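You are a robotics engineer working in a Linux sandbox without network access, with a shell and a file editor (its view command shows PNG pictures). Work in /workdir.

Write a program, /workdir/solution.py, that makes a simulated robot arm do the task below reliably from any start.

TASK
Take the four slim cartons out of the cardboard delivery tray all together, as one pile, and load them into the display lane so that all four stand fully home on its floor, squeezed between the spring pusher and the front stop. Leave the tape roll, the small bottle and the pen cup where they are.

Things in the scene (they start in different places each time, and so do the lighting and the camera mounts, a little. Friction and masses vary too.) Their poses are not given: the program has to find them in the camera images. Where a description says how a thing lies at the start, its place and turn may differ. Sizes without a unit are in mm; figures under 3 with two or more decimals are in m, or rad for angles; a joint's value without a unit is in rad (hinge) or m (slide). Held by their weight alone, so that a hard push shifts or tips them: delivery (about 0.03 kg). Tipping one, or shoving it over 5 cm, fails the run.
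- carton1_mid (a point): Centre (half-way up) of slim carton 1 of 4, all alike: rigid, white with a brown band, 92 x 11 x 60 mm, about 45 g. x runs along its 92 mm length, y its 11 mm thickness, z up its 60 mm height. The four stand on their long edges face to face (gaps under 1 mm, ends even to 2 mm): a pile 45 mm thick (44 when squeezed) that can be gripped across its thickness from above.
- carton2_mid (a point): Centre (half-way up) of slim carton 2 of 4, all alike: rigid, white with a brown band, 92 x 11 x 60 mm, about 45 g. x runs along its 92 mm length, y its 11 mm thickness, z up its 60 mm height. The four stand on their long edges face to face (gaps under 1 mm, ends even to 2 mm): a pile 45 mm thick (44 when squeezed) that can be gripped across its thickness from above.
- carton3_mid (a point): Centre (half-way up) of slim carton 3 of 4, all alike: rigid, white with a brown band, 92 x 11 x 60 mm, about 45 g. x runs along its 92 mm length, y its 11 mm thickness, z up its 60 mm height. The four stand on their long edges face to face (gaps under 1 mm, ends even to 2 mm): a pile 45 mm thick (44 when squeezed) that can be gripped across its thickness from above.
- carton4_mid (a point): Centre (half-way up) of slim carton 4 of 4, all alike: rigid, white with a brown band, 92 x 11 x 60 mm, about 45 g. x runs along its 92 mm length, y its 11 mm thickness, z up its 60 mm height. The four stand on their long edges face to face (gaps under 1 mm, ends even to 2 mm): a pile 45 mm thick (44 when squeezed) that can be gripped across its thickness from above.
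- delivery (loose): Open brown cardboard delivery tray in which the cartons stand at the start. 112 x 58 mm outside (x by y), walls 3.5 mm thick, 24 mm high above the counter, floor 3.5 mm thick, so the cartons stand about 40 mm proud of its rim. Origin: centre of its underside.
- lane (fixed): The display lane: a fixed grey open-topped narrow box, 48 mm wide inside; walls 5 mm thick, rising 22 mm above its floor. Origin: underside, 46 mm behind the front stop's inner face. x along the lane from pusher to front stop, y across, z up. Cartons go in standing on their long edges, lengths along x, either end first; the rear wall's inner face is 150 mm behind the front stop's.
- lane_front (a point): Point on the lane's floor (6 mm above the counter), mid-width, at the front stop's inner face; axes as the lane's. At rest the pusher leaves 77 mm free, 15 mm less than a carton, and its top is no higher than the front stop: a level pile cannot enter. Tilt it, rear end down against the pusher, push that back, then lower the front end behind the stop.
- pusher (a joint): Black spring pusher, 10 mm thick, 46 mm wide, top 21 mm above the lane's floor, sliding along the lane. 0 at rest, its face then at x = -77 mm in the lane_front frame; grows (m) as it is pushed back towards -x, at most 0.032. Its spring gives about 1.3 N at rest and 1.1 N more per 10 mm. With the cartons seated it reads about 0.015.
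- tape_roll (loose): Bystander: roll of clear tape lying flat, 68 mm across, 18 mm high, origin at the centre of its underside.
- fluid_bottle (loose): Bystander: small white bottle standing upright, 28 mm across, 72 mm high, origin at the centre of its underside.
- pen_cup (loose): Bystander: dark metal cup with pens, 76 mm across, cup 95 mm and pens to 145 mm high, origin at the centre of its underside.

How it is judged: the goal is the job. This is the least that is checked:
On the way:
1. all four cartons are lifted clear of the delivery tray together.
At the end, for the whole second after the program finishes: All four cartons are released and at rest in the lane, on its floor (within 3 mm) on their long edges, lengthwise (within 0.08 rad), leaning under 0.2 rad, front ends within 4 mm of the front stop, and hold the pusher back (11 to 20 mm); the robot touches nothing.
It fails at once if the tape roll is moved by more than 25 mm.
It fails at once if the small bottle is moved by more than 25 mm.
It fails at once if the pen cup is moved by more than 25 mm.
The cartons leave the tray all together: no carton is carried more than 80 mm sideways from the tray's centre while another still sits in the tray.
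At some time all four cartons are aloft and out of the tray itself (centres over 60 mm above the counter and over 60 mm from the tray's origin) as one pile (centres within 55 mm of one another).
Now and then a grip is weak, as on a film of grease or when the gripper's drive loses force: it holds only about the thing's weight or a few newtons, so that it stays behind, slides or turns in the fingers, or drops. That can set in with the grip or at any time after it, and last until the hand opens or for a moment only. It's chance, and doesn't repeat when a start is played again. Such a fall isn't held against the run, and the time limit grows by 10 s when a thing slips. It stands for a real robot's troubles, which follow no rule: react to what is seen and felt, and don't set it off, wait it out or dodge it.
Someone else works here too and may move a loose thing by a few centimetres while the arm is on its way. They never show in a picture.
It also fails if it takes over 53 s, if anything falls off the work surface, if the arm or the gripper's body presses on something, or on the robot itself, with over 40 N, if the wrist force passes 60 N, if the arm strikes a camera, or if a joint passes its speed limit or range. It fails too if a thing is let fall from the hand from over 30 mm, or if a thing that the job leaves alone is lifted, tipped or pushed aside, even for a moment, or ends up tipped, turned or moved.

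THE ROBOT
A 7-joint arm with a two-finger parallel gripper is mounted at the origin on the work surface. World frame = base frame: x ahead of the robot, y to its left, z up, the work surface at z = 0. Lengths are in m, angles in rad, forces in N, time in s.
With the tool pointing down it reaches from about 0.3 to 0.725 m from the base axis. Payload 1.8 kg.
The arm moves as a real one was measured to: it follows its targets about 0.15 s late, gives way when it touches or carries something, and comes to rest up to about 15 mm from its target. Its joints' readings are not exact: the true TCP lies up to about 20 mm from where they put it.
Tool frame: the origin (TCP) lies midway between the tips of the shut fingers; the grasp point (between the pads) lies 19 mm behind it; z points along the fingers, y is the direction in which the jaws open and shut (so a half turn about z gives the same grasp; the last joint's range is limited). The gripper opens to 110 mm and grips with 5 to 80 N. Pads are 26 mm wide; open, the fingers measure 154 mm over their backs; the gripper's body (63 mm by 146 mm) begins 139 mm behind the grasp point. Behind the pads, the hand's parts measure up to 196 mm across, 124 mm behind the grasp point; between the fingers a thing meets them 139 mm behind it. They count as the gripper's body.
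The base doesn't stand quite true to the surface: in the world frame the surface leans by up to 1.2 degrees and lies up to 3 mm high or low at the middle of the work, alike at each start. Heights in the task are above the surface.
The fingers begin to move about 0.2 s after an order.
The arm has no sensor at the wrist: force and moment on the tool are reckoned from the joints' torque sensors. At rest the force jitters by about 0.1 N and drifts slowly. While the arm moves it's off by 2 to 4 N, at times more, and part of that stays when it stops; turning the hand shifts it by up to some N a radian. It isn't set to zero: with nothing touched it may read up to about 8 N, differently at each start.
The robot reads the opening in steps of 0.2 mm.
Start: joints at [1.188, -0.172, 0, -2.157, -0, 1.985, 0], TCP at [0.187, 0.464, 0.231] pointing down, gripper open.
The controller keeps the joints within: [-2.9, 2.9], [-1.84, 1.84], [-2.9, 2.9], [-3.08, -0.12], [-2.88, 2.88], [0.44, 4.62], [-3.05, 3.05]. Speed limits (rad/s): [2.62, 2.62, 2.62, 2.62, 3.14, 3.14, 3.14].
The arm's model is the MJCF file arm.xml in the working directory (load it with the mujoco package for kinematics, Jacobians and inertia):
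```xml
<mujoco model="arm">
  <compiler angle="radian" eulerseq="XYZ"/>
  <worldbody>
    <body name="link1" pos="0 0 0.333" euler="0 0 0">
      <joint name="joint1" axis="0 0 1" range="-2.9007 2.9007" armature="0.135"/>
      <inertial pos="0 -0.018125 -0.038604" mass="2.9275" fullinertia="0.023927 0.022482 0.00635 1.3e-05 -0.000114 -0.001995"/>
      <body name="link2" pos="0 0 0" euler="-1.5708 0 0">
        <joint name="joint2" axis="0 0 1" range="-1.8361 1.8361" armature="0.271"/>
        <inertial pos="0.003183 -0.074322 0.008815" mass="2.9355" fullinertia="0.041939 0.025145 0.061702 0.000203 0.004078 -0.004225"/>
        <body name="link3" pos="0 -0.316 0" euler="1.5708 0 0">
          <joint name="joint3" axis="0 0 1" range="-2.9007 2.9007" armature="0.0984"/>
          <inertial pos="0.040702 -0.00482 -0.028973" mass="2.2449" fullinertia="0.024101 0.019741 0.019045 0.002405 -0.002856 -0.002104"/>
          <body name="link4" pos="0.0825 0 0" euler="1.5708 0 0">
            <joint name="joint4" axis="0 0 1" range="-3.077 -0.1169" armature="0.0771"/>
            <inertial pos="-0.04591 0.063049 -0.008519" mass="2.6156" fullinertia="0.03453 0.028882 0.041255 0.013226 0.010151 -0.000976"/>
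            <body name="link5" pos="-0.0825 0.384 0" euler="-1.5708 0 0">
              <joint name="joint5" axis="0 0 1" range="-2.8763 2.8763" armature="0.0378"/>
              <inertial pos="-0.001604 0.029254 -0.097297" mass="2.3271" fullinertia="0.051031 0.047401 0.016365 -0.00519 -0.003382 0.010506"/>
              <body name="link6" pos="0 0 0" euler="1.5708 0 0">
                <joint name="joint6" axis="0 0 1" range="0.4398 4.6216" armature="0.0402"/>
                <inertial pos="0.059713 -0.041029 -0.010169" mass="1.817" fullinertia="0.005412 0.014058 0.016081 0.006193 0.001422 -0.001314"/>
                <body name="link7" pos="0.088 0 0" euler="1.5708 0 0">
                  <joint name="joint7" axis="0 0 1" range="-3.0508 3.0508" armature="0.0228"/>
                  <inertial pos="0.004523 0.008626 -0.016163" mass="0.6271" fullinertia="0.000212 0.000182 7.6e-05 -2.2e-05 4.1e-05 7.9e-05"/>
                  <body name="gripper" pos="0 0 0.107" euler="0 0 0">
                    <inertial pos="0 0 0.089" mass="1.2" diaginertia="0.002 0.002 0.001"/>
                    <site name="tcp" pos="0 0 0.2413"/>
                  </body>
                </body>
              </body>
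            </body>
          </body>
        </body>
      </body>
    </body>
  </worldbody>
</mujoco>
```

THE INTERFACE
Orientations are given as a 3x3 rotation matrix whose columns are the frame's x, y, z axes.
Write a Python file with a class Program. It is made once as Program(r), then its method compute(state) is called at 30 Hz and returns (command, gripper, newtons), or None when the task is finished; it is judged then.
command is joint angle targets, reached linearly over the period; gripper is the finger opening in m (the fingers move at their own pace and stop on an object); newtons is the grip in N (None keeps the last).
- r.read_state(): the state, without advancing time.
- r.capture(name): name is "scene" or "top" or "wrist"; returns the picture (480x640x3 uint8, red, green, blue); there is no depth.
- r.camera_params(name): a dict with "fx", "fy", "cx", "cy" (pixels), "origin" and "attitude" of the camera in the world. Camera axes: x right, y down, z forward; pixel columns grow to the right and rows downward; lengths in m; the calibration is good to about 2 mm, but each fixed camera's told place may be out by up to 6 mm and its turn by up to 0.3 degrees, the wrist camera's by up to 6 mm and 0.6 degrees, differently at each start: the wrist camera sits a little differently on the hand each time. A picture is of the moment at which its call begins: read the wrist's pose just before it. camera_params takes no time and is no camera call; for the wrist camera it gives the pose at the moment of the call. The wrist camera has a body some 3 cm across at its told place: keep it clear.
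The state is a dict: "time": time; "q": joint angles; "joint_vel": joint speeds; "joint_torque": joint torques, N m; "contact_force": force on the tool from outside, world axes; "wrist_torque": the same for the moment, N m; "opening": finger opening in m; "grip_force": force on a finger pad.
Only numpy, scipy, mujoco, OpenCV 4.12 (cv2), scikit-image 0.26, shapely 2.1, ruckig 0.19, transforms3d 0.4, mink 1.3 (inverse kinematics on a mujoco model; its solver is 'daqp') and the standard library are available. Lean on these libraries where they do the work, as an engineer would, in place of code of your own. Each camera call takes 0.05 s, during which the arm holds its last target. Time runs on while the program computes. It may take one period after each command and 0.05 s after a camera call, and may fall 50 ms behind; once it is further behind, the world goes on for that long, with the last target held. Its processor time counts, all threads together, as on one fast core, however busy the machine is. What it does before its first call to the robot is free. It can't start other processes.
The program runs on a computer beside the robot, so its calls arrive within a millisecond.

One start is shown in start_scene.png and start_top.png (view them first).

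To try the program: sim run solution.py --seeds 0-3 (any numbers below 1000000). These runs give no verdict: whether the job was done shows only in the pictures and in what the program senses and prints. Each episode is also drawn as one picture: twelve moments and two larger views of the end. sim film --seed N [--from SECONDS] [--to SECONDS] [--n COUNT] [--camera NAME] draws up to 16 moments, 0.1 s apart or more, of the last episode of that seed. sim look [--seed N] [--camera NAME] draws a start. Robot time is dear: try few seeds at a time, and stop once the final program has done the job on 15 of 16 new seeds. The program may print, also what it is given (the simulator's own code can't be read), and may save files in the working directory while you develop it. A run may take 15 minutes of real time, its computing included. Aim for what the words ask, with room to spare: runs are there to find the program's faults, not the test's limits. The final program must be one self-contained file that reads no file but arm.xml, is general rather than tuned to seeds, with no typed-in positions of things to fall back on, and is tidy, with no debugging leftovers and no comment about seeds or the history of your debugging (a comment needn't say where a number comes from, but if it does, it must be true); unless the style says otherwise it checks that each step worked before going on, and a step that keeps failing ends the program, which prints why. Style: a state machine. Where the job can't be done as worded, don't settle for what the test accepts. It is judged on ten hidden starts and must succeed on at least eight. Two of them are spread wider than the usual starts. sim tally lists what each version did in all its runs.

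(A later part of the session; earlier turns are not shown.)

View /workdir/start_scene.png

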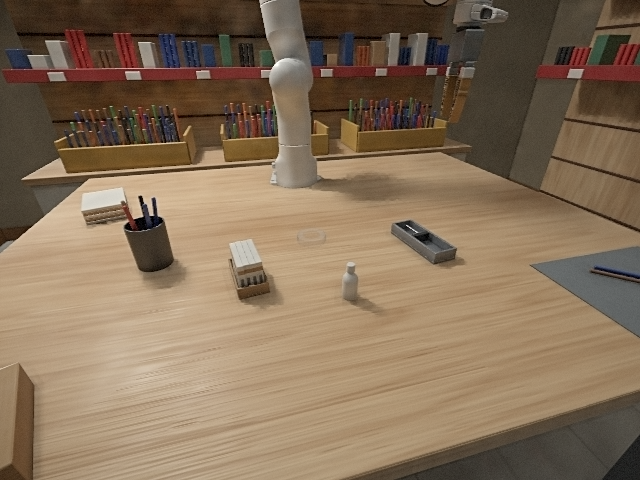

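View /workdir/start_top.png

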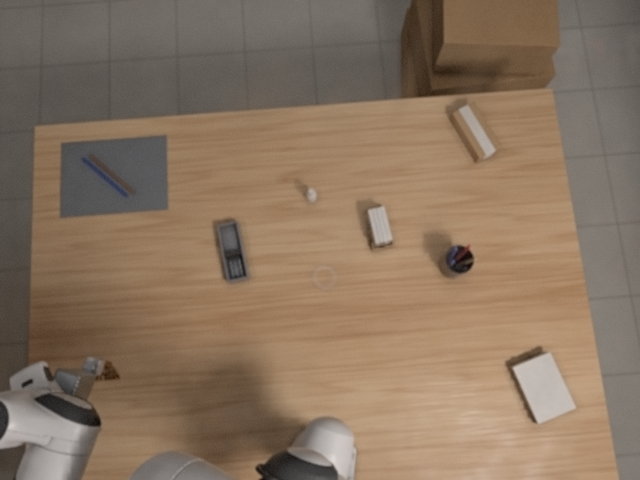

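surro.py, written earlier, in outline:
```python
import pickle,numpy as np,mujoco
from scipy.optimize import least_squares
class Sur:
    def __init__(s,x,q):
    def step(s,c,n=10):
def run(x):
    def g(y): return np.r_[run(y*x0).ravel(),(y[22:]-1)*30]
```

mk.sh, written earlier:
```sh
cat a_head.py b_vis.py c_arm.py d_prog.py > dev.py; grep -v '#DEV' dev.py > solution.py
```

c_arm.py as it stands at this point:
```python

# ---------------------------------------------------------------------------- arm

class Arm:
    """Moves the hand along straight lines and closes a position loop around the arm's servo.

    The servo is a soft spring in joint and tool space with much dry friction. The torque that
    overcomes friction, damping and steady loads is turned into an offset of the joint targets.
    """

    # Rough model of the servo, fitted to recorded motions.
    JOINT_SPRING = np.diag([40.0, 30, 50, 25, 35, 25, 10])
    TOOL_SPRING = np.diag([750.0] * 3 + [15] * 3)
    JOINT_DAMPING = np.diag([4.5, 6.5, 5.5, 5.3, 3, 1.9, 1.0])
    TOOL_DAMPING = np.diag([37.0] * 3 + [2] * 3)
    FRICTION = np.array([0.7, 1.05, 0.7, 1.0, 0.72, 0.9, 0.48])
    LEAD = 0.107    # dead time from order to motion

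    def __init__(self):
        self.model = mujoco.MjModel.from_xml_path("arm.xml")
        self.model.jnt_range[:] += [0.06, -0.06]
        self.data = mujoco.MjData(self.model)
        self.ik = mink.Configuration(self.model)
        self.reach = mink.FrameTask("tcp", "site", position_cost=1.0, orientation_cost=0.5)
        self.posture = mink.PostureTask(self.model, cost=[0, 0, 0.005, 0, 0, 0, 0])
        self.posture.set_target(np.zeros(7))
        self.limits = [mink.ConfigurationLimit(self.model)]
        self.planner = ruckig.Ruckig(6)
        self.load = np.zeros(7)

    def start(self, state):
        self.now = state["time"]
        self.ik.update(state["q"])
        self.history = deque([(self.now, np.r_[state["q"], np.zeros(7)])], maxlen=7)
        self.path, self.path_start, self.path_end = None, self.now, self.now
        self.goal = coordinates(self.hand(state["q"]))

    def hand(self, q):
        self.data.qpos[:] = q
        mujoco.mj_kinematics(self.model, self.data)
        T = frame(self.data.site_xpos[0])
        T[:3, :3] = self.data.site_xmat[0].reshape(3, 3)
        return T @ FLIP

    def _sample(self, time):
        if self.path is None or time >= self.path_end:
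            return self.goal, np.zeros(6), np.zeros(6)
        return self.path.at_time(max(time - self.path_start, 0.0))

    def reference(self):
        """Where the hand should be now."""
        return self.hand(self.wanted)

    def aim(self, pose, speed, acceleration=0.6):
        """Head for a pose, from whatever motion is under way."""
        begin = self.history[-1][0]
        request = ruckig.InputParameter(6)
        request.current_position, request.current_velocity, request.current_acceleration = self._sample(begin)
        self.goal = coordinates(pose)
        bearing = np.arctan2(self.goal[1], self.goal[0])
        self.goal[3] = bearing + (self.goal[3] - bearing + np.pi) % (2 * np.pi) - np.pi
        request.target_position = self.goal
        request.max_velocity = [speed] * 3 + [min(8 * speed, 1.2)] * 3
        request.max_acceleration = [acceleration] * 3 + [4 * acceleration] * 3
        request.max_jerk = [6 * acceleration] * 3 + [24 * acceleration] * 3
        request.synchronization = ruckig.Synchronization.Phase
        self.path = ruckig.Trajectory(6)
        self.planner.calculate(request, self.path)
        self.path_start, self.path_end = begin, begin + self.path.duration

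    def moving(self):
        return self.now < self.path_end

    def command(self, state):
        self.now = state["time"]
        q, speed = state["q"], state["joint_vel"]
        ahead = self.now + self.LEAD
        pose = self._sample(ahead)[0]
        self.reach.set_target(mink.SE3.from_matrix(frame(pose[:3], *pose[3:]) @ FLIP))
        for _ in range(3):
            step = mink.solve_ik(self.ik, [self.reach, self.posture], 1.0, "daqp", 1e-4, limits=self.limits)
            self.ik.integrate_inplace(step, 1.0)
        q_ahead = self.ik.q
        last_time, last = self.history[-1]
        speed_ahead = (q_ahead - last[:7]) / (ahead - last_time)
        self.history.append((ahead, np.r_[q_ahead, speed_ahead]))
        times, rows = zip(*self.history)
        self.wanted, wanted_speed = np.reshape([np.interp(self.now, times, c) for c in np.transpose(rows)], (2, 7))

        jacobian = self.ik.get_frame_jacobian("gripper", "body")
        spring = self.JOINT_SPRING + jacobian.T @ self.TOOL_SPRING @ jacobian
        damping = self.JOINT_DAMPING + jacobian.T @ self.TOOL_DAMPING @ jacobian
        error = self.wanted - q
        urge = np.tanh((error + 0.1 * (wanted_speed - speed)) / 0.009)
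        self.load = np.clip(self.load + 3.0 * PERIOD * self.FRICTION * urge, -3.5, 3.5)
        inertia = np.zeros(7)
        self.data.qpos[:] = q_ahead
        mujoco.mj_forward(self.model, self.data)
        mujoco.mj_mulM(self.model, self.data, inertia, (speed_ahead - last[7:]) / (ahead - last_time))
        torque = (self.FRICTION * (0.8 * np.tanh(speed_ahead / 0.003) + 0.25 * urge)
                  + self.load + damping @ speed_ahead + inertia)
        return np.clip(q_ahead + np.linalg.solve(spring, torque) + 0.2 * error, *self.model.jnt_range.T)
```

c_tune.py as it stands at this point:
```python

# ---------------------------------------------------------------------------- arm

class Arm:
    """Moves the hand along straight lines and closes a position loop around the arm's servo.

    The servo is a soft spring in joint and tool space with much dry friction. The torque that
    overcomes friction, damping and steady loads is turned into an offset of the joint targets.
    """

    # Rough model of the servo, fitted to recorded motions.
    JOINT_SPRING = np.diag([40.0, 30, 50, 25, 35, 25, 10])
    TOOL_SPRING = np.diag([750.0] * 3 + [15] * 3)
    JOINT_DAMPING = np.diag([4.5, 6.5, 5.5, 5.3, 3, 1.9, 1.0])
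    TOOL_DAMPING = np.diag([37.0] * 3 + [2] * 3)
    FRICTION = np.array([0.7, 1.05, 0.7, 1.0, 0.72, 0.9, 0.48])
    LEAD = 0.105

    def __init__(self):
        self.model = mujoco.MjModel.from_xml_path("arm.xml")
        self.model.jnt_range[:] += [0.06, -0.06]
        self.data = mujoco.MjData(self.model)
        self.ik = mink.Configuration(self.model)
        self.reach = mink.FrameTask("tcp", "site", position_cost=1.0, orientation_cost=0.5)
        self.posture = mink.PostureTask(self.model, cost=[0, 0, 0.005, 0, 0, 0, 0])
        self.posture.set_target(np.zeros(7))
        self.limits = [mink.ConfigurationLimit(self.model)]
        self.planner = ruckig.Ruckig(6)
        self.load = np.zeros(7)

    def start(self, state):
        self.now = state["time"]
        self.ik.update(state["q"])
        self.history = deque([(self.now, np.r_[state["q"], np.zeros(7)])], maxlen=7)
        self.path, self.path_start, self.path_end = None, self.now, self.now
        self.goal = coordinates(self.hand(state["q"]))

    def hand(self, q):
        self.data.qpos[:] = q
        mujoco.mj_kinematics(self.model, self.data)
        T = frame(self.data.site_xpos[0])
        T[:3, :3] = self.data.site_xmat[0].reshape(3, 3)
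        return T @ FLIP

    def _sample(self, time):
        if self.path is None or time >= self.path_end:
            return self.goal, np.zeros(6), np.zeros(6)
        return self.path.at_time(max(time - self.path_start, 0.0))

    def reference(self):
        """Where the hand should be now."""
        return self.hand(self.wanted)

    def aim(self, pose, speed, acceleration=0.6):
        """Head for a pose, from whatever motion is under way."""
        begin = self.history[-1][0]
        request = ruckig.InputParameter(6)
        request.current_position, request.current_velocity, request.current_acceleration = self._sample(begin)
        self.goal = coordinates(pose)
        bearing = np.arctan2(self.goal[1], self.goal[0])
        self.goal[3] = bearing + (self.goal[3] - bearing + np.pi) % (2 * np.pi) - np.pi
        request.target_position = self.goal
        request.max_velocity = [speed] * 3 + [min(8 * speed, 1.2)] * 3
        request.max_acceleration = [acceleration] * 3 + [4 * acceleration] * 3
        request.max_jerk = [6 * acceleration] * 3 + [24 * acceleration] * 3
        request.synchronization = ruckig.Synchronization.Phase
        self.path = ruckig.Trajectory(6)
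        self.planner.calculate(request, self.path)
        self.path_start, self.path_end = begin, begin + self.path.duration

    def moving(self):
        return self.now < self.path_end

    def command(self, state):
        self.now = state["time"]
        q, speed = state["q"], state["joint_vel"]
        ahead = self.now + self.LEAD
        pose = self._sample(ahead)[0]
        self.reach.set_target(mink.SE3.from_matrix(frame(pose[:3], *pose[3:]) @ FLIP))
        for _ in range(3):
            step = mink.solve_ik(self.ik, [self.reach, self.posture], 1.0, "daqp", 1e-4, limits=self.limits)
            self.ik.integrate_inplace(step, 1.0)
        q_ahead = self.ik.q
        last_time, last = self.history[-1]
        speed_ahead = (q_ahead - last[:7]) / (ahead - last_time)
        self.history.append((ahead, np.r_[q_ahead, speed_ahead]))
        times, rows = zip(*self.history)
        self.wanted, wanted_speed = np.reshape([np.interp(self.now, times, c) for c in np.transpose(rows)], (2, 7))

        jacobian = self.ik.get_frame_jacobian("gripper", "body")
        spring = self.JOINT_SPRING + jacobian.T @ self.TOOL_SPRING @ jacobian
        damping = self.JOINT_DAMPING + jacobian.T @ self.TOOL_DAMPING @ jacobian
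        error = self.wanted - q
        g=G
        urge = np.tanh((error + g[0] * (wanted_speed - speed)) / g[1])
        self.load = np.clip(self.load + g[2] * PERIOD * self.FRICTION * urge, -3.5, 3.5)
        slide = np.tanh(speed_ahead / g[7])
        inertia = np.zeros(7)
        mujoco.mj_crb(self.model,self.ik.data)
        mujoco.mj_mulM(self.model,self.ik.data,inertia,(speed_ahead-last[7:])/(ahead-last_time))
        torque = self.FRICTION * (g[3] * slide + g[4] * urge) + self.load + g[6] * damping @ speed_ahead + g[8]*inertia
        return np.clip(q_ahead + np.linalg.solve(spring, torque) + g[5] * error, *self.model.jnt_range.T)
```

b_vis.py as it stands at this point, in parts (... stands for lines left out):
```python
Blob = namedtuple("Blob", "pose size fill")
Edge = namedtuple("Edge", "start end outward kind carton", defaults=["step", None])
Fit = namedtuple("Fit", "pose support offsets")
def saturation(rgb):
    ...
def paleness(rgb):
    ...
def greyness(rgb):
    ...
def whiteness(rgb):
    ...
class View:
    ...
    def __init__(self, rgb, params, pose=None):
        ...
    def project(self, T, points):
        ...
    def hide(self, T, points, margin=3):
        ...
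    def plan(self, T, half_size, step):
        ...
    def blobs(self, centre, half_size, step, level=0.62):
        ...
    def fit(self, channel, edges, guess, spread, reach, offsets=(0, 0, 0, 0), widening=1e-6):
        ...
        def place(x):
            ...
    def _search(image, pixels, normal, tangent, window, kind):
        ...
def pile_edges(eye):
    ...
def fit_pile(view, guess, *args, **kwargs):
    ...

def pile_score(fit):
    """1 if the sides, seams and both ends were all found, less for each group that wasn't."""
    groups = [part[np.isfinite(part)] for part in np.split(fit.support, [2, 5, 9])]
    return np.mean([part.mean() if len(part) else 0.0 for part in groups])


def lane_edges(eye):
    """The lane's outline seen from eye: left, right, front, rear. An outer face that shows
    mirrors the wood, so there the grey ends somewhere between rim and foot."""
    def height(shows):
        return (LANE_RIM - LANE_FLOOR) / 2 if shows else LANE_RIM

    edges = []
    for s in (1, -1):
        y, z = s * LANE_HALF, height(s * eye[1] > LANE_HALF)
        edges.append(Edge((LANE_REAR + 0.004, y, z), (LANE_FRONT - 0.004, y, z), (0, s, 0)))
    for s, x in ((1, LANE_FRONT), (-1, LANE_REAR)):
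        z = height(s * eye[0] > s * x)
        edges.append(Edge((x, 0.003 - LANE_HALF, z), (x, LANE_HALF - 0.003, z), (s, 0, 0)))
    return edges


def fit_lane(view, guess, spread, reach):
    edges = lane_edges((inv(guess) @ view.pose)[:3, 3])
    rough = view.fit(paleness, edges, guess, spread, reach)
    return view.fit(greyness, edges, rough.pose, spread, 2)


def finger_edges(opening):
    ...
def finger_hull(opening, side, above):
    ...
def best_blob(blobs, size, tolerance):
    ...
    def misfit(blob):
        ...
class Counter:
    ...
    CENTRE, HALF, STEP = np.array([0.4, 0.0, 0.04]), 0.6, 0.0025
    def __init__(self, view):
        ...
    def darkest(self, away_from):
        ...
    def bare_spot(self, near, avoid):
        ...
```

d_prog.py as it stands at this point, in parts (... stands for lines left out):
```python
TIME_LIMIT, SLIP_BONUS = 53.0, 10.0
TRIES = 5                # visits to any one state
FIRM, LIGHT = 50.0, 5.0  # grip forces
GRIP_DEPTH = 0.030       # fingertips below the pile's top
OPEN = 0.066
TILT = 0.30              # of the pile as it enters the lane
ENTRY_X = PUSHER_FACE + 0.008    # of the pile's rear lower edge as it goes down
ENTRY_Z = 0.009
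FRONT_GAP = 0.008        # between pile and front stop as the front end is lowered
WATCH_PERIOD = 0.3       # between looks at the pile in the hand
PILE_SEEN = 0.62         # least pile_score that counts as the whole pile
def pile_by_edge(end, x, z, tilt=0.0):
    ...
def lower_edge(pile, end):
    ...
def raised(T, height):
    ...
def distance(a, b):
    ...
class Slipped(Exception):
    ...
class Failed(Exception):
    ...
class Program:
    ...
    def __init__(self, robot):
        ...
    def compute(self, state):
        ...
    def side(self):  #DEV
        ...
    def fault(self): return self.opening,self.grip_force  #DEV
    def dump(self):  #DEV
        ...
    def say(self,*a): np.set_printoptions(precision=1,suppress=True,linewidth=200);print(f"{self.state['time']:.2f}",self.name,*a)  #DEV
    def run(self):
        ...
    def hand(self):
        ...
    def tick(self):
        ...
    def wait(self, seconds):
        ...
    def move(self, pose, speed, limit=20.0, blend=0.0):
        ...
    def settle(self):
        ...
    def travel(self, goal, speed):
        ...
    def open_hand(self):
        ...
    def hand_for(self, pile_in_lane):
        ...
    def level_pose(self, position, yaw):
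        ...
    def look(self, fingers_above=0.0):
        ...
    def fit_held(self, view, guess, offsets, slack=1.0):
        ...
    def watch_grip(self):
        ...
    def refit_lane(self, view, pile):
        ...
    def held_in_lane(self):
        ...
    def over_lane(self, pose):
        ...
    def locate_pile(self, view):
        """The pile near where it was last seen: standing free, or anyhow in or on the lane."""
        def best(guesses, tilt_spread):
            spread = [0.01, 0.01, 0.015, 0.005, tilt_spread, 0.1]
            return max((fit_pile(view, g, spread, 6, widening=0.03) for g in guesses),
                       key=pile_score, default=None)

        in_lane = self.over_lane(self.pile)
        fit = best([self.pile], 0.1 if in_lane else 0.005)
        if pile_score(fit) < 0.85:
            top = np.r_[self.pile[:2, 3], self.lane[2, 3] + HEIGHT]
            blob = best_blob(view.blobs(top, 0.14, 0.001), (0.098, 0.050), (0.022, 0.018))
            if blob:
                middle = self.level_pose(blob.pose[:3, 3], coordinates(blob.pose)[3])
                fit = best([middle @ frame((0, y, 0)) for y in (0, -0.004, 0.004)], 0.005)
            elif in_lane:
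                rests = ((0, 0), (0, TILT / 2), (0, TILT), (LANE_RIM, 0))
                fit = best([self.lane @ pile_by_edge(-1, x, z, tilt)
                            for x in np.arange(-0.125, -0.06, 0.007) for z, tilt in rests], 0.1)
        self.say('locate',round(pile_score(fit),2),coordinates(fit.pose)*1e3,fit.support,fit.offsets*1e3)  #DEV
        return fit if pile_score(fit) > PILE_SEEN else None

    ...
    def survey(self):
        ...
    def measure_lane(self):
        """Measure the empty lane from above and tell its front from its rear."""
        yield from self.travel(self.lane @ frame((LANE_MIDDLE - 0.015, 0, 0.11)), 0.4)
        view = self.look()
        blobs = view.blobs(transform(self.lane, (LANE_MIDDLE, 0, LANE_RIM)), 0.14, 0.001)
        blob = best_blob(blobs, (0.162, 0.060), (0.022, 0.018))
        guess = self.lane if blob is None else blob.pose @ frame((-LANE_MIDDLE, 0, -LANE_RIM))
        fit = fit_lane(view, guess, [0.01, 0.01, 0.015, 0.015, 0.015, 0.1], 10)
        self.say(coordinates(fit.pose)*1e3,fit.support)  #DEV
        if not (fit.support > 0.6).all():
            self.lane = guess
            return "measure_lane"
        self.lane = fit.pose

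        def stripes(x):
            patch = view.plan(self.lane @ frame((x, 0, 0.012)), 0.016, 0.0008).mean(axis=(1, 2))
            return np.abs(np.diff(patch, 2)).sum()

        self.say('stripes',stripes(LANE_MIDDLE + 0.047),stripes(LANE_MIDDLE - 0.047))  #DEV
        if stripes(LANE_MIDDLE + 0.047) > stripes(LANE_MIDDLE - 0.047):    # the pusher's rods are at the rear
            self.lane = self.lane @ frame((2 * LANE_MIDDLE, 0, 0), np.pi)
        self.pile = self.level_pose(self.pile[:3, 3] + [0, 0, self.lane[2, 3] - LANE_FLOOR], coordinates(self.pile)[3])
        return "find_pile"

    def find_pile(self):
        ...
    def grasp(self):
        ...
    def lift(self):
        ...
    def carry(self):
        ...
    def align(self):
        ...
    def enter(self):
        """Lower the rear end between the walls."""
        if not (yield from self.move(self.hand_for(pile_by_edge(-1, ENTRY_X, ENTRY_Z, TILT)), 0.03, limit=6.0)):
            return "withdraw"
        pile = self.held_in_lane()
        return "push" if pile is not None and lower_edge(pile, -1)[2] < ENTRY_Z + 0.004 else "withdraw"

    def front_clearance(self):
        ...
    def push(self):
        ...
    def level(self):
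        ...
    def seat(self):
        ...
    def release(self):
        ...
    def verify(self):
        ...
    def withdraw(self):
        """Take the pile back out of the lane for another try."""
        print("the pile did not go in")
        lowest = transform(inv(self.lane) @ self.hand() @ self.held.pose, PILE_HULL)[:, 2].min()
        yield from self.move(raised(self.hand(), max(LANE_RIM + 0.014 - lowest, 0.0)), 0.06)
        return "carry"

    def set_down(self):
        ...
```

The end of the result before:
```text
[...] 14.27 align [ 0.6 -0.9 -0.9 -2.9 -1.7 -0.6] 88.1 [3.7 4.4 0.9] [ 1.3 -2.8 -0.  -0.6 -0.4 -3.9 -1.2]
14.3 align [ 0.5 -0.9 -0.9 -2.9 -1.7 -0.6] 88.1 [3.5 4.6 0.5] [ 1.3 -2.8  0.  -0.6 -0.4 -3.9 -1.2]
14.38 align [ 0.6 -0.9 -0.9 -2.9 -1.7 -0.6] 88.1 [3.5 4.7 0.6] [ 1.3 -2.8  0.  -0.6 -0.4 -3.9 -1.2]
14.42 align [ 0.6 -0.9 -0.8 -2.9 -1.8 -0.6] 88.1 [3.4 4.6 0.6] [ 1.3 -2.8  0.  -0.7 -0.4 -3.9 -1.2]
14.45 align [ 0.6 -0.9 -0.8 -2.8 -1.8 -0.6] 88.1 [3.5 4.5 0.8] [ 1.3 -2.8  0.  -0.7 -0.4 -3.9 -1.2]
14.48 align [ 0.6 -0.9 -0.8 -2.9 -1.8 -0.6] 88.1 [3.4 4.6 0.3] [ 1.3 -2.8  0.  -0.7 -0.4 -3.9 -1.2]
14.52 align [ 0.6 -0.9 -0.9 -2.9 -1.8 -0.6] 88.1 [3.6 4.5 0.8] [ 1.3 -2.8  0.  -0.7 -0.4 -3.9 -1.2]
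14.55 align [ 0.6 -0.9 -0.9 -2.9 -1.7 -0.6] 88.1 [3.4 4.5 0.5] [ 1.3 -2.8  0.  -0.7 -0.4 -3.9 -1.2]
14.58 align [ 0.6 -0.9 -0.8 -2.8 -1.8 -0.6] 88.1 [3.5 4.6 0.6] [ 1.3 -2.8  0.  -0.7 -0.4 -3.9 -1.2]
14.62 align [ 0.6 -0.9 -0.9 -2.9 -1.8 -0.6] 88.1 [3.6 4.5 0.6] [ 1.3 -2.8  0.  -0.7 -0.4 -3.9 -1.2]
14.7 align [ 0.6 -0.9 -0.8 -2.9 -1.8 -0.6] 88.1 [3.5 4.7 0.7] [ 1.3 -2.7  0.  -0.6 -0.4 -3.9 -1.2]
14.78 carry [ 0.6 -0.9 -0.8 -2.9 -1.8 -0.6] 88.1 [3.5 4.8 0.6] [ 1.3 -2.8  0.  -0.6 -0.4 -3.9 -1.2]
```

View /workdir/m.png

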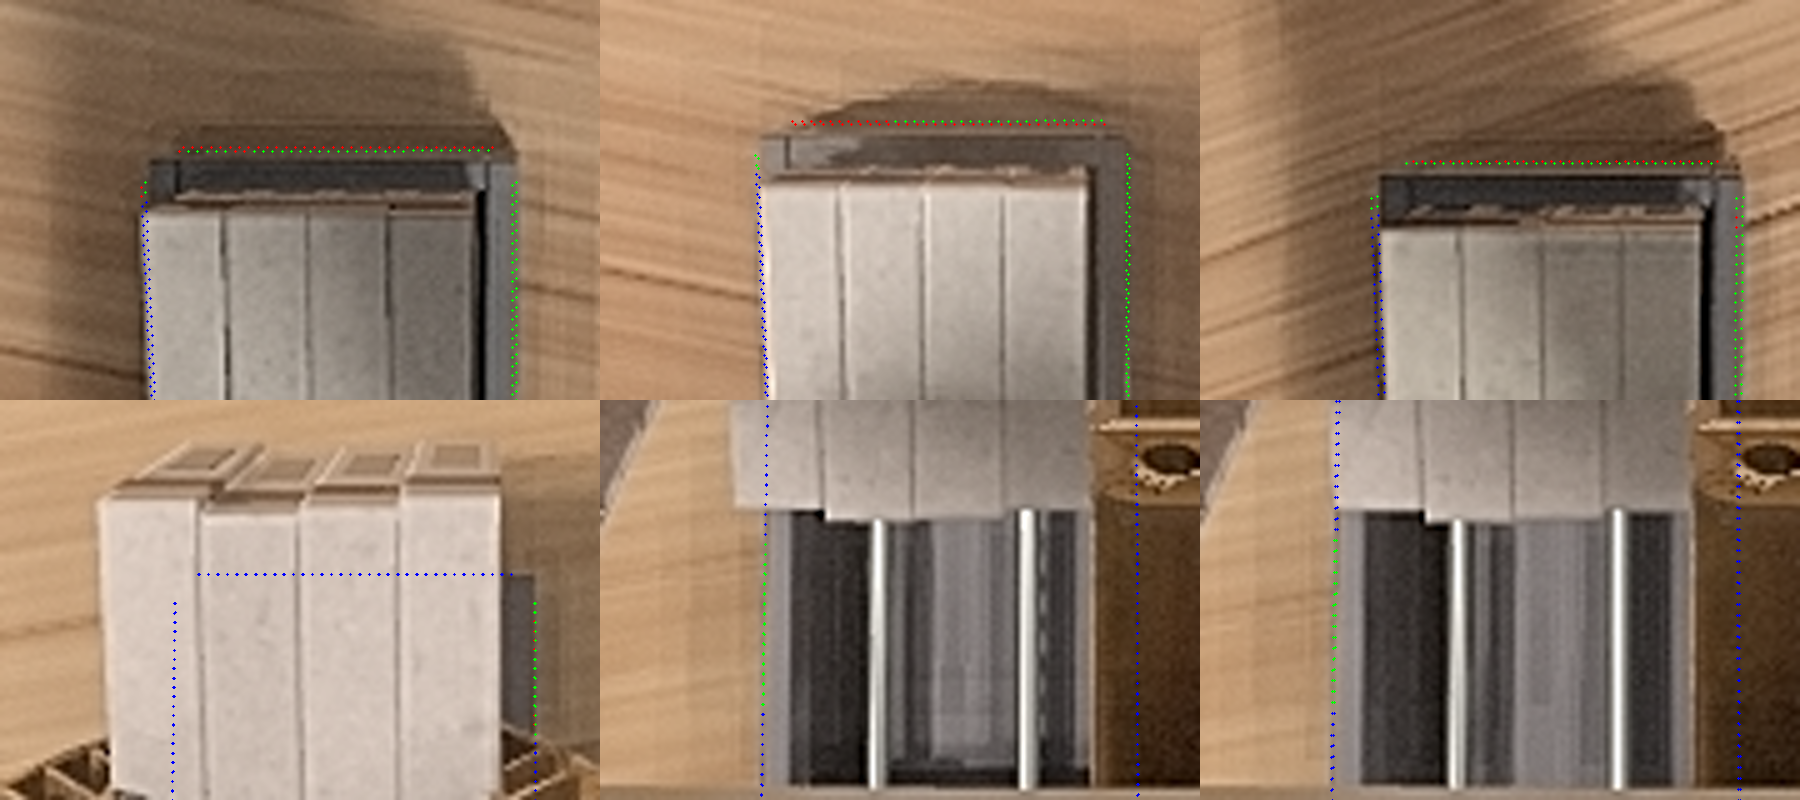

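```bash
cd /workdir; python - <<'E'
s=open('c_arm.py').read()
s=s.replace("self.load = np.zeros(7)","self.load, self.drag = np.zeros(7), np.zeros(7)")
i=s.index('        urge =');j=s.index('        inertia = np.zeros')
s=s[:i]+'''        g=G
        urge = np.tanh((error + g[0] * (wanted_speed - speed)) / g[1])
        led = np.clip(self.drag + (q_ahead - last[:7]) / g[7], -1, 1)
        wound = led + g[2] * PERIOD * urge
        self.drag = np.clip(wound, -1, 1)
        sliding = np.tanh(np.abs(speed_ahead) / 0.01)
        self.load = np.clip(self.load + g[6] * self.FRICTION * (sliding * PERIOD * urge + (1 - sliding) * (wound - self.drag) / g[2]), -3.5, 3.5)
'''+s[j:]
s=s.replace("(0.8 * np.tanh(speed_ahead / 0.003) + 0.25 * urge)","(g[3] * self.drag + g[4] * urge)").replace("0.2 * error","g[5] * error")
open('c_tune.py','w').write(s)
E
cat > tune.py <<'E'
from surro import Sur
import sys
exec(open('a_head.py').read()+open('c_arm.py').read());Old=Arm
exec(open('c_tune.py').read())
np.set_printoptions(precision=4,suppress=True,linewidth=170)
x=np.load('sur.npy');xn=x.copy();xn[22:]=[40,30,50,25,35,25,10];xn[:7]*=xn[22:]/x[22:]
CASES=[(np.array([.55,.23,.06]),-.18,[.1,.2,0,-2.1,0,2.3,0.]),(np.array([.38,-.26,.06]),-.3,[-.3,.1,0,-2.3,0,2.4,0.]),(np.array([.56,-.19,.06]),.2,[0,.2,0,-2.1,0,2.3,0.])]
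def sim(g,case,xx,verbose=False):
    global G;G=g
    p0,yaw,q0=CASES[case%3]
    S=Sur(xx,np.array(q0));A=Arm() if g is not None else Old();rng=np.random.default_rng(case)
    st=lambda:dict(time=S.t,q=S.d.qpos.copy(),joint_vel=S.d.qvel+rng.normal(size=7)*.003)
    A.start(st());E=[];Wt=[];last=0
    W=[((-.04,0,.034),-.3,.22,.3,.05),((0,.003,.026),-.3,.08,.4,.7),((0,.0035,.026),-.3,.08,.4,1),((0,.003,.006),-.3,.025,0,1.5),((-.027,.003,.006),-.3,.04,.15,.7),((-.02,.002,0),-.18,.05,0,.7),((-.012,.001,-.01),0,.05,0,.7)]
    for k,(p,pt,v,w,wt) in enumerate(W):
        A.aim(frame(p0,yaw)@frame(np.add(p,rng.normal(size=3)*.0005),rng.normal()*.002,pt),v,np.clip(3*v,.25,.8))
        S.ext[0]=3*(k>3)
        while S.t<A.path_end+w:
            c=A.command(st());E.append(np.r_[S.t*1e-3,coordinates(inv(A.reference())@A.hand(S.d.qpos))]);Wt.append(wt);S.step(c)
            if S.t-last>.3:last=S.t;S.step(c,15)
        S.step(c,15);last=S.t
    E=np.array(E)*1e3
    if verbose: print(E[::4].round(1))
    return np.sqrt(((E[:,1:]*np.array(Wt)[:,None])**2).mean(0))
rng=np.random.default_rng(0);XS=[]
for k in range(30):
    y=[x,xn][k%2].copy();y[:7]*=np.exp(rng.normal(size=7)*.2);y[21]*=rng.uniform(.95,1.12);y[18]-=2;XS.append(y)
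def cost(g,R=range(7),full=False):
    try: r=np.sqrt((np.array([sim(g,i,XS[i]) for i in R])**2).mean(0))
    except Exception as e: print(e);return 1e3
    c=np.linalg.norm(r*[.5,1.5,.5,.1,.05,.1])
    return (c,r) if full else c
if __name__=='__main__':
    from scipy.optimize import differential_evolution as de
    print('old',cost(None,range(7,30),1))
    s=de(cost,[(0,.25),(.002,.012),(1,12),(.5,1.1),(0,.8),(-.2,.5),(0,5),(.0001,.002)],workers=4,updating='deferred',maxiter=25,popsize=6,polish=False,seed=0)
    print(s.x,s.fun,cost(s.x,range(7,30),1));np.save('g.npy',s.x)
E
time OMP_NUM_THREADS=1 python tune.py
```

```text
old (np.float64(1.278813859139521), array([1.1224, 0.7034, 0.6643, 2.024 , 2.5438, 1.9945]))
[0.1165 0.0086 9.7317 0.9829 0.1425 0.0414 4.1612 0.0002] 0.8031379342372269 (np.float64(1.0467137648659732), array([0.9835, 0.5588, 0.6032, 1.6779, 2.1985, 1.4146]))

real	5m48.008s
user	22m33.173s
sys	0m1.169s
```

```bash
cd /workdir; rm d/v_* d/run_*; python - <<'E'
s=open('c_arm.py').read()
s=s.replace("        self.load = np.zeros(7)\n","""        self.load = np.zeros(7)    # steady torque, as of a weight or a push
        self.drag = np.zeros(7)    # share of each joint's friction that is being made up for, -1 to 1
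""")
i=s.index('        urge =');j=s.index('        inertia = np.zeros')
s=s[:i]+'''        urge = np.tanh((error + 0.12 * (wanted_speed - speed)) / 0.009)
        # An error at rest first winds through the friction; only beyond that does it count as load.
        wound = np.clip(self.drag + (q_ahead - last[:7]) / 0.0002, -1, 1) + 10 * PERIOD * urge
        self.drag = np.clip(wound, -1, 1)
        sliding = np.tanh(np.abs(speed_ahead) / 0.01)
        excess = sliding * PERIOD * urge + (1 - sliding) * (wound - self.drag) / 10
        self.load = np.clip(self.load + 4 * self.FRICTION * excess, -3.5, 3.5)
'''+s[j:]
i=s.index('        torque = (');
s=s[:i]+'''        torque = self.FRICTION * (0.95 * self.drag + 0.15 * urge) + self.load + damping @ speed_ahead + inertia
        return np.clip(q_ahead + np.linalg.solve(spring, torque), *self.model.jnt_range.T)

'''
open('c_arm.py','w').write(s)
s=open('b_vis.py').read()
i=s.index('def lane_edges');j=s.index('def fit_lane')
s=s[:i]+'''def lane_edges():
    """The outer edge of the lane's rim: left, right, front, rear. The faces below it mirror the wood."""
    z = LANE_RIM
    return ([Edge((LANE_REAR + 0.004, s * LANE_HALF, z), (LANE_FRONT - 0.004, s * LANE_HALF, z), (0, s, 0))
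             for s in (1, -1)]
            + [Edge((x, 0.003 - LANE_HALF, z), (x, LANE_HALF - 0.003, z), (s, 0, 0))
               for s, x in ((1, LANE_FRONT), (-1, LANE_REAR))])


'''+s[j:]
s=s.replace('''    edges = lane_edges((inv(guess) @ view.pose)[:3, 3])
    rough = view.fit(paleness, edges, guess, spread, reach)
    return view.fit(greyness, edges,''','''    rough = view.fit(paleness, lane_edges(), guess, spread, reach)
    return view.fit(greyness, lane_edges(),''')
open('b_vis.py','w').write(s)
s=open('d_prog.py').read()
s=s.replace('''        for _ in range(3):
            yield from self.move(self.hand_for(goal), 0.08)''','''        for tolerance in (0.0009, 0.0009, 0.0012, 0.0016):
            yield from self.move(self.hand_for(goal), 0.08)''').replace("< 0.0011:","< tolerance:")
s=s.replace("TILT)), 0.03, limit=6.0)","TILT)), 0.025, limit=6.0)")
s=s.replace('''0.0)), 0.06)
        return "carry"''','''0.0)), 0.06)
        return "align"''')
s=s.replace("SIDE=1","SIDE=0")
s=s.replace("self.say('locate',","self.say('locate',(fit.pose-self.pile)[:3,3]*1e3,")
s=s.replace("        self.say('stripes'","        if 0:self.say('stripes'")
open('d_prog.py','w').write(s)
E
cat > inj.py <<'E'

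Base=Program
class Program(Base):
    t0=None;over=False
    def spoof(s,st):
        if s.t0 is not None and not s.over and SPOOF and st['time']>s.t0+DELAY: st=dict(st,grip_force=50.,opening=min(st['opening'],.0417) if st['opening']<.05 else st['opening'])
        return st
    def __init__(s,r):
        class R:
            def read_state(_): return s.spoof(r.read_state())
            def capture(_,n): return r.capture(n)
            def camera_params(_,n): return r.camera_params(n)
        super().__init__(R())
    def compute(s,st): return super().compute(s.spoof(st))
    def fault(s):
        t=s.state['time']
        if s.t0 is None and s.name==WHEN: s.t0=t;print('INJECT at',t+DELAY)
        if s.t0 is not None and t>s.t0+DELAY and not s.over:
            if s.opening>.05 and t>s.t0+DELAY+.3: s.over=True
            elif t<s.t0+DELAY+DUR: return (OP,FN)
        return s.opening,s.grip_force
E
cat > mkinj.sh <<'E'
# name when delay dur opening force spoof
(cat dev.py; echo "WHEN,DELAY,DUR,OP,FN,SPOOF='$2',$3,$4,$5,$6,$7"; cat inj.py) > $1.py
E
sh mk.sh
sh mkinj.sh f1 lift 0 99 0.04398 5 1
sh mkinj.sh f2 carry 1.2 99 0 5 0
sh mkinj.sh f3 push 0.45 99 0.04385 5 1
sh mkinj.sh f4 align 0.7 0.2 0.046 50 1
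(sim run f1.py --seeds 14 > o1.txt; sim run f2.py --seeds 15 > o2.txt; sim run f3.py --seeds 16 > o3.txt; sim run f4.py --seeds 17 > o4.txt); cut -c1-190 o[1-4].txt
```

```text
seed 14: ran (31.88 s)
  peaks (forces smoothed over 0.04 s; joint_speed as a share of its limit): {'wrist_N': 6.51, 'joint_speed': 0.36}
  printed:
    tag 638_249
    0.03 survey [-0.2 -0.8  0.7  0.5  0.5  0.6] [1.  1.  0.9 1.  1.  0.9]
    2.00 measure_lane [660.7 245.8  15.1 244.8 -18.8  -3.2] [1. 1. 1. 1.]
    4.52 find_pile locate [  4.9 -12.3   2.6] 1.0 [ 630.2 -259.7   75.3  274.7  -18.7   -3.8] [1. 1. 1. 1. 1. 1. 1. 1. 1. 1. 1. 1. 1.] [-0.4 -0.  -0.1  0.5]
    5.53 find_pile locate [-0.8  0.5  0.5] 0.99 [ 629.5 -259.2   75.7  275.3  -19.3   -4.3] [1.  0.9 1.  1.  1.  1.  1.  1.  1.  1.  1.  1.  1. ] [-0.4 -0.1 -0.1  0.5]
    7.55 grasp held [-0.6 -0.5 30.8  0.5  0.2 -0. ] [1.  1.  1.  1.  1.  0.8 1.  1.  1.  1.  1.  1.  1. ] [-0.4 -0.1 -0.1  0.6] 0.04171 50.00051043212807
    INJECT at 7.6
    8.18 lift watch 0.42750257997936014 0.027272725834078998 [-0.7 -0.5  3.8  0.7  0.3 -0.1] [0.9 0.8 0.9 0.9 0.8 0.  0.  0.  0.  0.  0.  0.  0. ]
    8.23 lift watch 0.6968421052631579 0.033684187920262086 [ -0.2   1.2  -1.8  -0.2 -11.3  -0. ] [1.  0.1 1.  1.  0.9 1.  0.2 0.  1.  1.  0.  1.  1. ]
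    slip during lift: the pile has moved in the fingers
    8.23 lift
    8.28 set_down refit 0.7612573099415205 [5.7 1.3 7.1 0.4 0.5 0.1] [ 0.1  1.7  1.4 -3.2]
    9.27 set_down blocked [-0.3 -0.3 11.   0.3 -0.9 -0.8]
    11.50 find_pile locate [ 0.9  1.7 -0.6] 1.0 [ 629.7 -258.    75.5  274.2  -19.3   -3.6] [1. 1. 1. 1. 1. 1. 1. 1. 1. 1. 1. 1. 1.] [-1.4  0.5  0.4  0.5]
    12.52 find_pile locate [-0.9  0.9  0.1] 0.99 [ 628.8 -257.1   75.6  275.6  -19.2   -3.7] [1.  0.9 1.  1.  1.  1.  1.  1.  1.  1.  1.  1.  1. ] [-1.5  0.4  0.4  0.6]
    14.57 grasp held [-0.7 -0.4 30.8  0.5 -0.2 -0.1] [1. 1. 1. 1. 1. 1. 1. 1. 1. 1. 1. 1. 1.] [-1.5  0.5  0.4  0.6] 0.04171 49.99604560335683
    20.15 carry    rel [ -23.1   -2.3   62.8   -5.5 -298.5   -0.7] [ 1.2  1.6 -2.3]
    21.35 align    rel [  18.9    1.4   55.9    3.4 -296.6   -0.3] [ 1.7  1.7 -1.9]
    21.85 align    rel [  19.1    0.6   55.    -1.2 -299.4    1.3] [ 2.   1.7 -1.8]
    23.02 enter    rel [  19.4    0.5   35.9    0.7 -300.4    0.2] [ 1.9  1.8 -1.8]
    24.33 push    rel [  -5.5   -0.2   39.1   -1.5 -307.1    0.8] [ 4.9  2.  -2.2]
    25.33 level    rel [  -6.3    0.9   25.3    2.4 -181.4    0.9] [ 4.9  2.2 -0.8]
    27.88 seat blocked [-0.7  0.8  7.1  0.  -1.8  1.3]
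    27.88 seat    rel [-5.6  0.9  1.2 -0.2 -1.8  1.3] [2.3 1.8 2.3]
    30.53 verify locate [ 0.   0.5 -0.8] 0.98 [613.3 234.8  74.5 244.7 -39.6  -2.7] [1.  1.  1.  0.9 1.  1.  1.  0.8 1.  1.  1.  1.  1. ] [-0.1  0.1  0.   0. ]
    30.53 verify FINAL [  1.6  -0.8  -0.7 -20.8] [-0.1  0.1  0.   0. ] worst watch [33.7 57.2]
    done: the four cartons stand in the lane
seed 14 drawn, picture: /workdir/pics/film_32_14.png
1 run
seed 15: ran (33.33 s)
  peaks (forces smoothed over 0.04 s; joint_speed as a share of its limit): {'wrist_N': 6.23, 'joint_speed': 0.44}
  printed:
    tag 693_-149
    0.03 survey [ 2.4  5.9  3.9 -1.3  2.   0.8] [1. 1. 1. 1. 1. 1.]
    2.83 measure_lane [ 709.1 -163.    16.4 -326.1  -10.4    1.3] [1. 1. 1. 1.]
    4.18 find_pile locate [ 9.5 -8.1  0. ] 1.0 [ 525.2   36.3   73.9 -138.5  -10.9   -0.7] [1. 1. 1. 1. 1. 1. 1. 1. 1. 1. 1. 1. 1.] [ 0.2  0.4 -0.9  0.3]
    5.20 find_pile locate [-1.7  0.2 -2.8] 0.91 [ 523.5   36.5   71.1 -138.   -10.9   -0.7] [1.  0.3 1.  1.  1.  1.  1.  1.  1.  1.  1.  1.  1. ] [ 0.3  0.3 -0.9  0.4]
    7.32 grasp held [-0.9 -0.4 30.4 -0.8  0.3  0.1] [1.  0.6 1.  1.  1.  nan 1.  1.  1.  1.  1.  1.  1. ] [ 0.3  0.3 -0.8  0.2] 0.04171 50.00109567941763
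    INJECT at 9.633299999999998
    slip during carry: the grip has lost its force
    9.73 carry
    9.73 set_down refit 0.9610380116959064 [ 1.8 -0.6 31.6  1.7  9.2  0.6] [ 4.5 -1.  -2.4 -1.1]
    13.12 set_down blocked [ 0.3  0.   7.1 -0.3 -0.6  0.4]
    15.15 find_pile locate [-0.6  0.   1.7] 1.0 [ 461.4 -154.9   69.5 -240.2  -10.4    0. ] [1. 1. 1. 1. 1. 1. 1. 1. 1. 1. 1. 1. 1.] [ 0.3  0.3 -1.1  0.5]
    16.20 find_pile locate [-0.8  0.9 -0.7] 0.97 [ 460.6 -153.9   68.9 -238.8  -10.5    0.6] [1.  0.8 1.  1.  1.  1.  1.  1.  1.  1.  1.  1.  1. ] [ 0.2  0.3 -1.   0.5]
    18.25 grasp held [-0.8 -0.3 30.7  0.2  0.9  0.1] [ 1.  1.  1.  1.  1. nan  1.  1.  1.  1.  1.  1.  1.] [ 0.3  0.2 -0.9  0.4] 0.04171 49.999977321149345
    21.68 carry    rel [ -24.1   -2.3   61.9   -3.8 -296.6   -0.2] [-0.1 -4.   0.1]
    23.20 align    rel [  18.5    0.5   55.2   -0.7 -296.1   -0.3] [ 0.3 -2.9  0.9]
    24.37 enter    rel [  19.5    0.2   35.4    0.5 -301.     0.4] [ 0.1 -2.5 -0. ]
    25.68 push    rel [  -6.    -0.5   38.6   -2.7 -305.8    1. ] [ 4.8 -3.5 -0.5]
    26.68 level    rel [  -6.2    0.5   25.5    1.3 -181.3   -0. ] [ 4.3 -4.7  1.9]
    29.27 seat blocked [-0.5  0.5  7.1  0.5 -2.9  0.9]
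    29.27 seat    rel [-5.8  0.5  1.2 -0.6 -2.9  0.9] [ 2.2 -4.4  4.5]
    31.98 verify locate [-0.8  0.6 -0. ] 1.0 [ 663.6 -147.3   76.9 -326.8  -22.1    0.5] [1. 1. 1. 1. 1. 1. 1. 1. 1. 1. 1. 1. 1.] [-0.3 -0.1  0.1  0.2]
    31.98 verify FINAL [  1.8  -0.    0.2 -11.8] [-0.3 -0.1  0.1  0.2] worst watch [ 1.1 10. ]
    done: the four cartons stand in the lane
seed 15 drawn, picture: /workdir/pics/film_33_15.png
1 run
seed 16: ran (28.83 s, 0.18 s of it while the program computed)
  peaks (forces smoothed over 0.04 s; joint_speed as a share of its limit): {'wrist_N': 5.17, 'joint_speed': 0.54}
  printed:
    tag 492_245
    0.03 survey [-1.1  1.1  2.7 -2.   1.4 -3.8] [1.  1.  0.9 1.  1.  1. ]
    2.00 measure_lane [ 510.1  256.8   15.6 -115.7  -29.2   21.5] [1. 1. 1. 1.]
    3.82 find_pile locate [11.5 -1.4  1.2] 1.0 [444.8 -91.6  74.3 394.1 -36.2   3.9] [1. 1. 1. 1. 1. 1. 1. 1. 1. 1. 1. 1. 1.] [ 0.5  0.3 -0.6 -0.2]
    4.83 find_pile locate [-1.   0.9 -0.8] 0.9 [443.8 -90.7  73.5 394.9 -35.8   4.3] [1.  0.2 1.  1.  1.  1.  1.  1.  1.  1.  1.  1.  1. ] [ 0.5  0.3 -0.6 -0.3]
    6.88 grasp held [-0.6 -0.5 30.  -1.6  2.4 -0.2] [1.  0.9 1.  1.  1.  1.  1.  1.  1.  1.  1.  1.  1. ] [ 0.6  0.4 -0.8 -0.1] 0.04171 49.997437962697404
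    10.35 carry    rel [ -18.3   -5.3   62.7   -6.2 -301.4   -4.6] [-1.3  2.6 -2.2]
    11.55 align    rel [  18.4    1.6   56.1   -0.3 -300.5    1.8] [-0.9  2.6 -2.4]
    12.05 align    rel [  18.9    0.7   55.8    1.9 -299.6    0.2] [-1.1  2.4 -2.5]
    13.22 enter    rel [  19.6    0.5   35.7   -2.  -301.5    1.4] [-1.   2.1 -1.6]
    INJECT at 13.7167
    14.17 push watch 0.5920608108108107 0.005754997921026521 [ -1.   -0.4  26.9   8.2 -40.8  -0.1] [0.5 0.2 1.  1.  1.  0.  0.  0.  0.  1.  1.  1.  1. ]
    14.22 push watch 0.5303362573099415 0.0021670811497518636 [ -1.5  -0.8  30.7  11.5 -16.1  -0.2] [0.1 0.6 0.5 0.9 1.  nan 0.  0.  0.  1.  1.  1.  1. ]
    slip during push: the pile has moved in the fingers
    14.22 push
    14.27 set_down refit 0.9166666666666666 [   0.2   -0.7   29.3    2.2 -259.8   -0.2] [ 0.5  0.3 -0.6 -0.2]
    18.02 find_pile locate [31.  -4.9 -1.8] 1.0 [ 467.9  262.6   87.1 -120.4 -337.1   22.7] [1. 1. 1. 1. 1. 1. 1. 1. 1. 1. 1. 1. 1.] [-0.2 -0.1  0.1  0.2]
    19.18 find_pile locate [-106.8 -104.    -9.3] 0.17 [  361.1   158.6    77.9 -1679.9    21.3    29.3] [nan nan 1.  0.  0.6 nan nan nan nan nan 0.2 0.2 0. ] [-0.   1.4 -1.4 -0. ]
    no pile of four standing cartons in sight
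    20.73 find_pile locate [ 2.4 -1.5  7.9] 1.0 [ 470.3  261.2   95.  -122.5 -362.8   22.9] [1. 1. 1. 1. 1. 1. 1. 1. 1. 1. 1. 1. 1.] [-0.1 -0.3  0.2  0.2]
    21.92 find_pile locate [-108.6 -102.7  -18.9] 0.17 [  361.6   158.5    76.1 -1680.6    21.3    29.3] [nan nan nan nan 0.6 nan nan nan nan nan 0.  0.2 0. ] [ 0.  0. -0.  0.]
    no pile of four standing cartons in sight
    23.50 find_pile locate [ 0.9 -0.6  3.6] 1.0 [ 471.1  260.6   98.6 -125.6 -380.    23.5] [1. 1. 1. 1. 1. 1. 1. 1. 1. 1. 1. 1. 1.] [-0.  -0.2  0.1  0.1]
    24.72 find_pile locate [-109.2 -103.3  -22.3] 0.17 [  361.9   157.3    76.3 -1683.6    21.4    29.2] [nan nan nan nan 0.6 nan nan nan nan nan 0.  0.2 0. ] [ 0.  0. -0.  0.]
    no pile of four standing cartons in sight
    26.30 find_pile locate [ 0.1 -0.2  0.9] 1.0 [ 471.3  260.4   99.5 -126.9 -388.6   23.4] [1. 1. 1. 1. 1. 1. 1. 1. 1. 1. 1. 1. 1.] [-0.  -0.2  0.1  0.1]
    27.48 find_pile locate [ -98.4 -107.5  -23.3] 0.29 [ 372.8  153.    76.1 1343.3  -24.5  -26.6] [0.1 nan 1.  nan nan 0.  0.  0.2 0.  nan nan nan nan] [ 0.   0.  -0.1  0. ]
    no pile of four standing cartons in sight
    stopped in find_pile: this step keeps failing
seed 16 drawn, picture: /workdir/pics/film_34_16.png
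1 run
seed 17: ran (21.83 s)
  peaks (forces smoothed over 0.04 s; joint_speed as a share of its limit): {'wrist_N': 4.69, 'joint_speed': 0.45}
  printed:
    tag 631_-160
    0.03 survey [ 5.7  1.   3.2 -3.5  1.4 -1.8] [1.  1.  1.  0.7 0.4 0.8]
    2.60 measure_lane [ 652.  -178.1   16.7 -104.1   -6.7  -10.9] [1. 1. 1. 1.]
    4.62 find_pile locate [18.2 -7.9 -1. ] 1.0 [440.3 137.4  73.2 170.5  -4.1 -13.1] [1. 1. 1. 1. 1. 1. 1. 1. 1. 1. 1. 1. 1.] [-1.1  1.   0.2 -0.1]
    5.63 find_pile locate [-2.4  0.2 -3.7] 1.0 [438.  137.7  69.6 173.7  -4.1 -13.2] [1. 1. 1. 1. 1. 1. 1. 1. 1. 1. 1. 1. 1.] [-1.1  1.   0.2 -0.1]
    7.72 grasp held [-1.6  0.4 30.4  0.   0.2 -0.1] [1.  0.1 1.  1.  1.  1.  1.  1.  1.  1.  1.  1.  1. ] [-0.9  0.9  0.2 -0.1] 0.04171 49.994999011369146
    11.68 carry    rel [ -23.1   -1.9   62.5   -3.2 -299.     1.1] [ 5.2 -1.2 -2.3]
    INJECT at 12.4333
    12.95 align watch 0.8034356725146199 0.03266763471908347 [-14.7   0.7   1.9  -2.   10.3  -0.3] [0.7 0.3 1.  1.  1.  nan 1.  1.  1.  0.  1.  1.  1. ]
    13.00 align watch 0.881578947368421 0.03261899089297203 [-14.9   0.7   1.9  -2.3  10.5  -0.3] [0.7 0.3 1.  1.  1.  nan 1.  1.  1.  1.  1.  1.  1. ]
    slip during align: the pile has moved in the fingers
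    13.00 align
    13.05 set_down refit 0.8703216374269006 [-15.    0.8   1.3  -1.   20.6  -0.1] [-0.1  0.2  0.1 -0.2]
    19.80 find_pile locate [ -8.7 -59.6 -24.5] 0.54 [ 578.5 -331.4   47.  -703.2  -11.7   -4.8] [1.  1.  0.  0.  0.  nan nan 1.  1.  0.  0.2 0.  0.4] [ 0.3  0.2 -0.2 -0.2]
    no pile of four standing cartons in sight
    20.02 find_pile locate [ -8.5 -59.5 -24. ] 0.54 [ 578.7 -331.4   47.5 -702.1  -11.6   -4.8] [1.  1.  0.  0.  0.  nan nan 1.  1.  0.2 0.  0.  0.4] [ 0.5 -0.  -0.2 -0.2]
    no pile of four standing cartons in sight
    20.23 find_pile locate [ -8.4 -59.5 -23.7] 0.51 [ 578.8 -331.4   47.8 -702.2  -11.6   -4.8] [1.  1.  0.  0.  0.  nan nan 1.  1.  0.  0.  0.  0.2] [ 0.4 -0.1 -0.1 -0.1]
    no pile of four standing cartons in sight
    20.48 find_pile locate [ -8.5 -59.5 -23.8] 0.54 [ 578.7 -331.4   47.6 -702.   -11.6   -4.8] [1.  1.  0.  0.1 0.  nan nan 1.  1.  0.  0.2 0.  0.4] [ 0.4 -0.1 -0.1 -0.2]
    no pile of four standing cartons in sight
    stopped in find_pile: this step keeps failing
seed 17 drawn, picture: /workdir/pics/film_35_17.png
1 run
```

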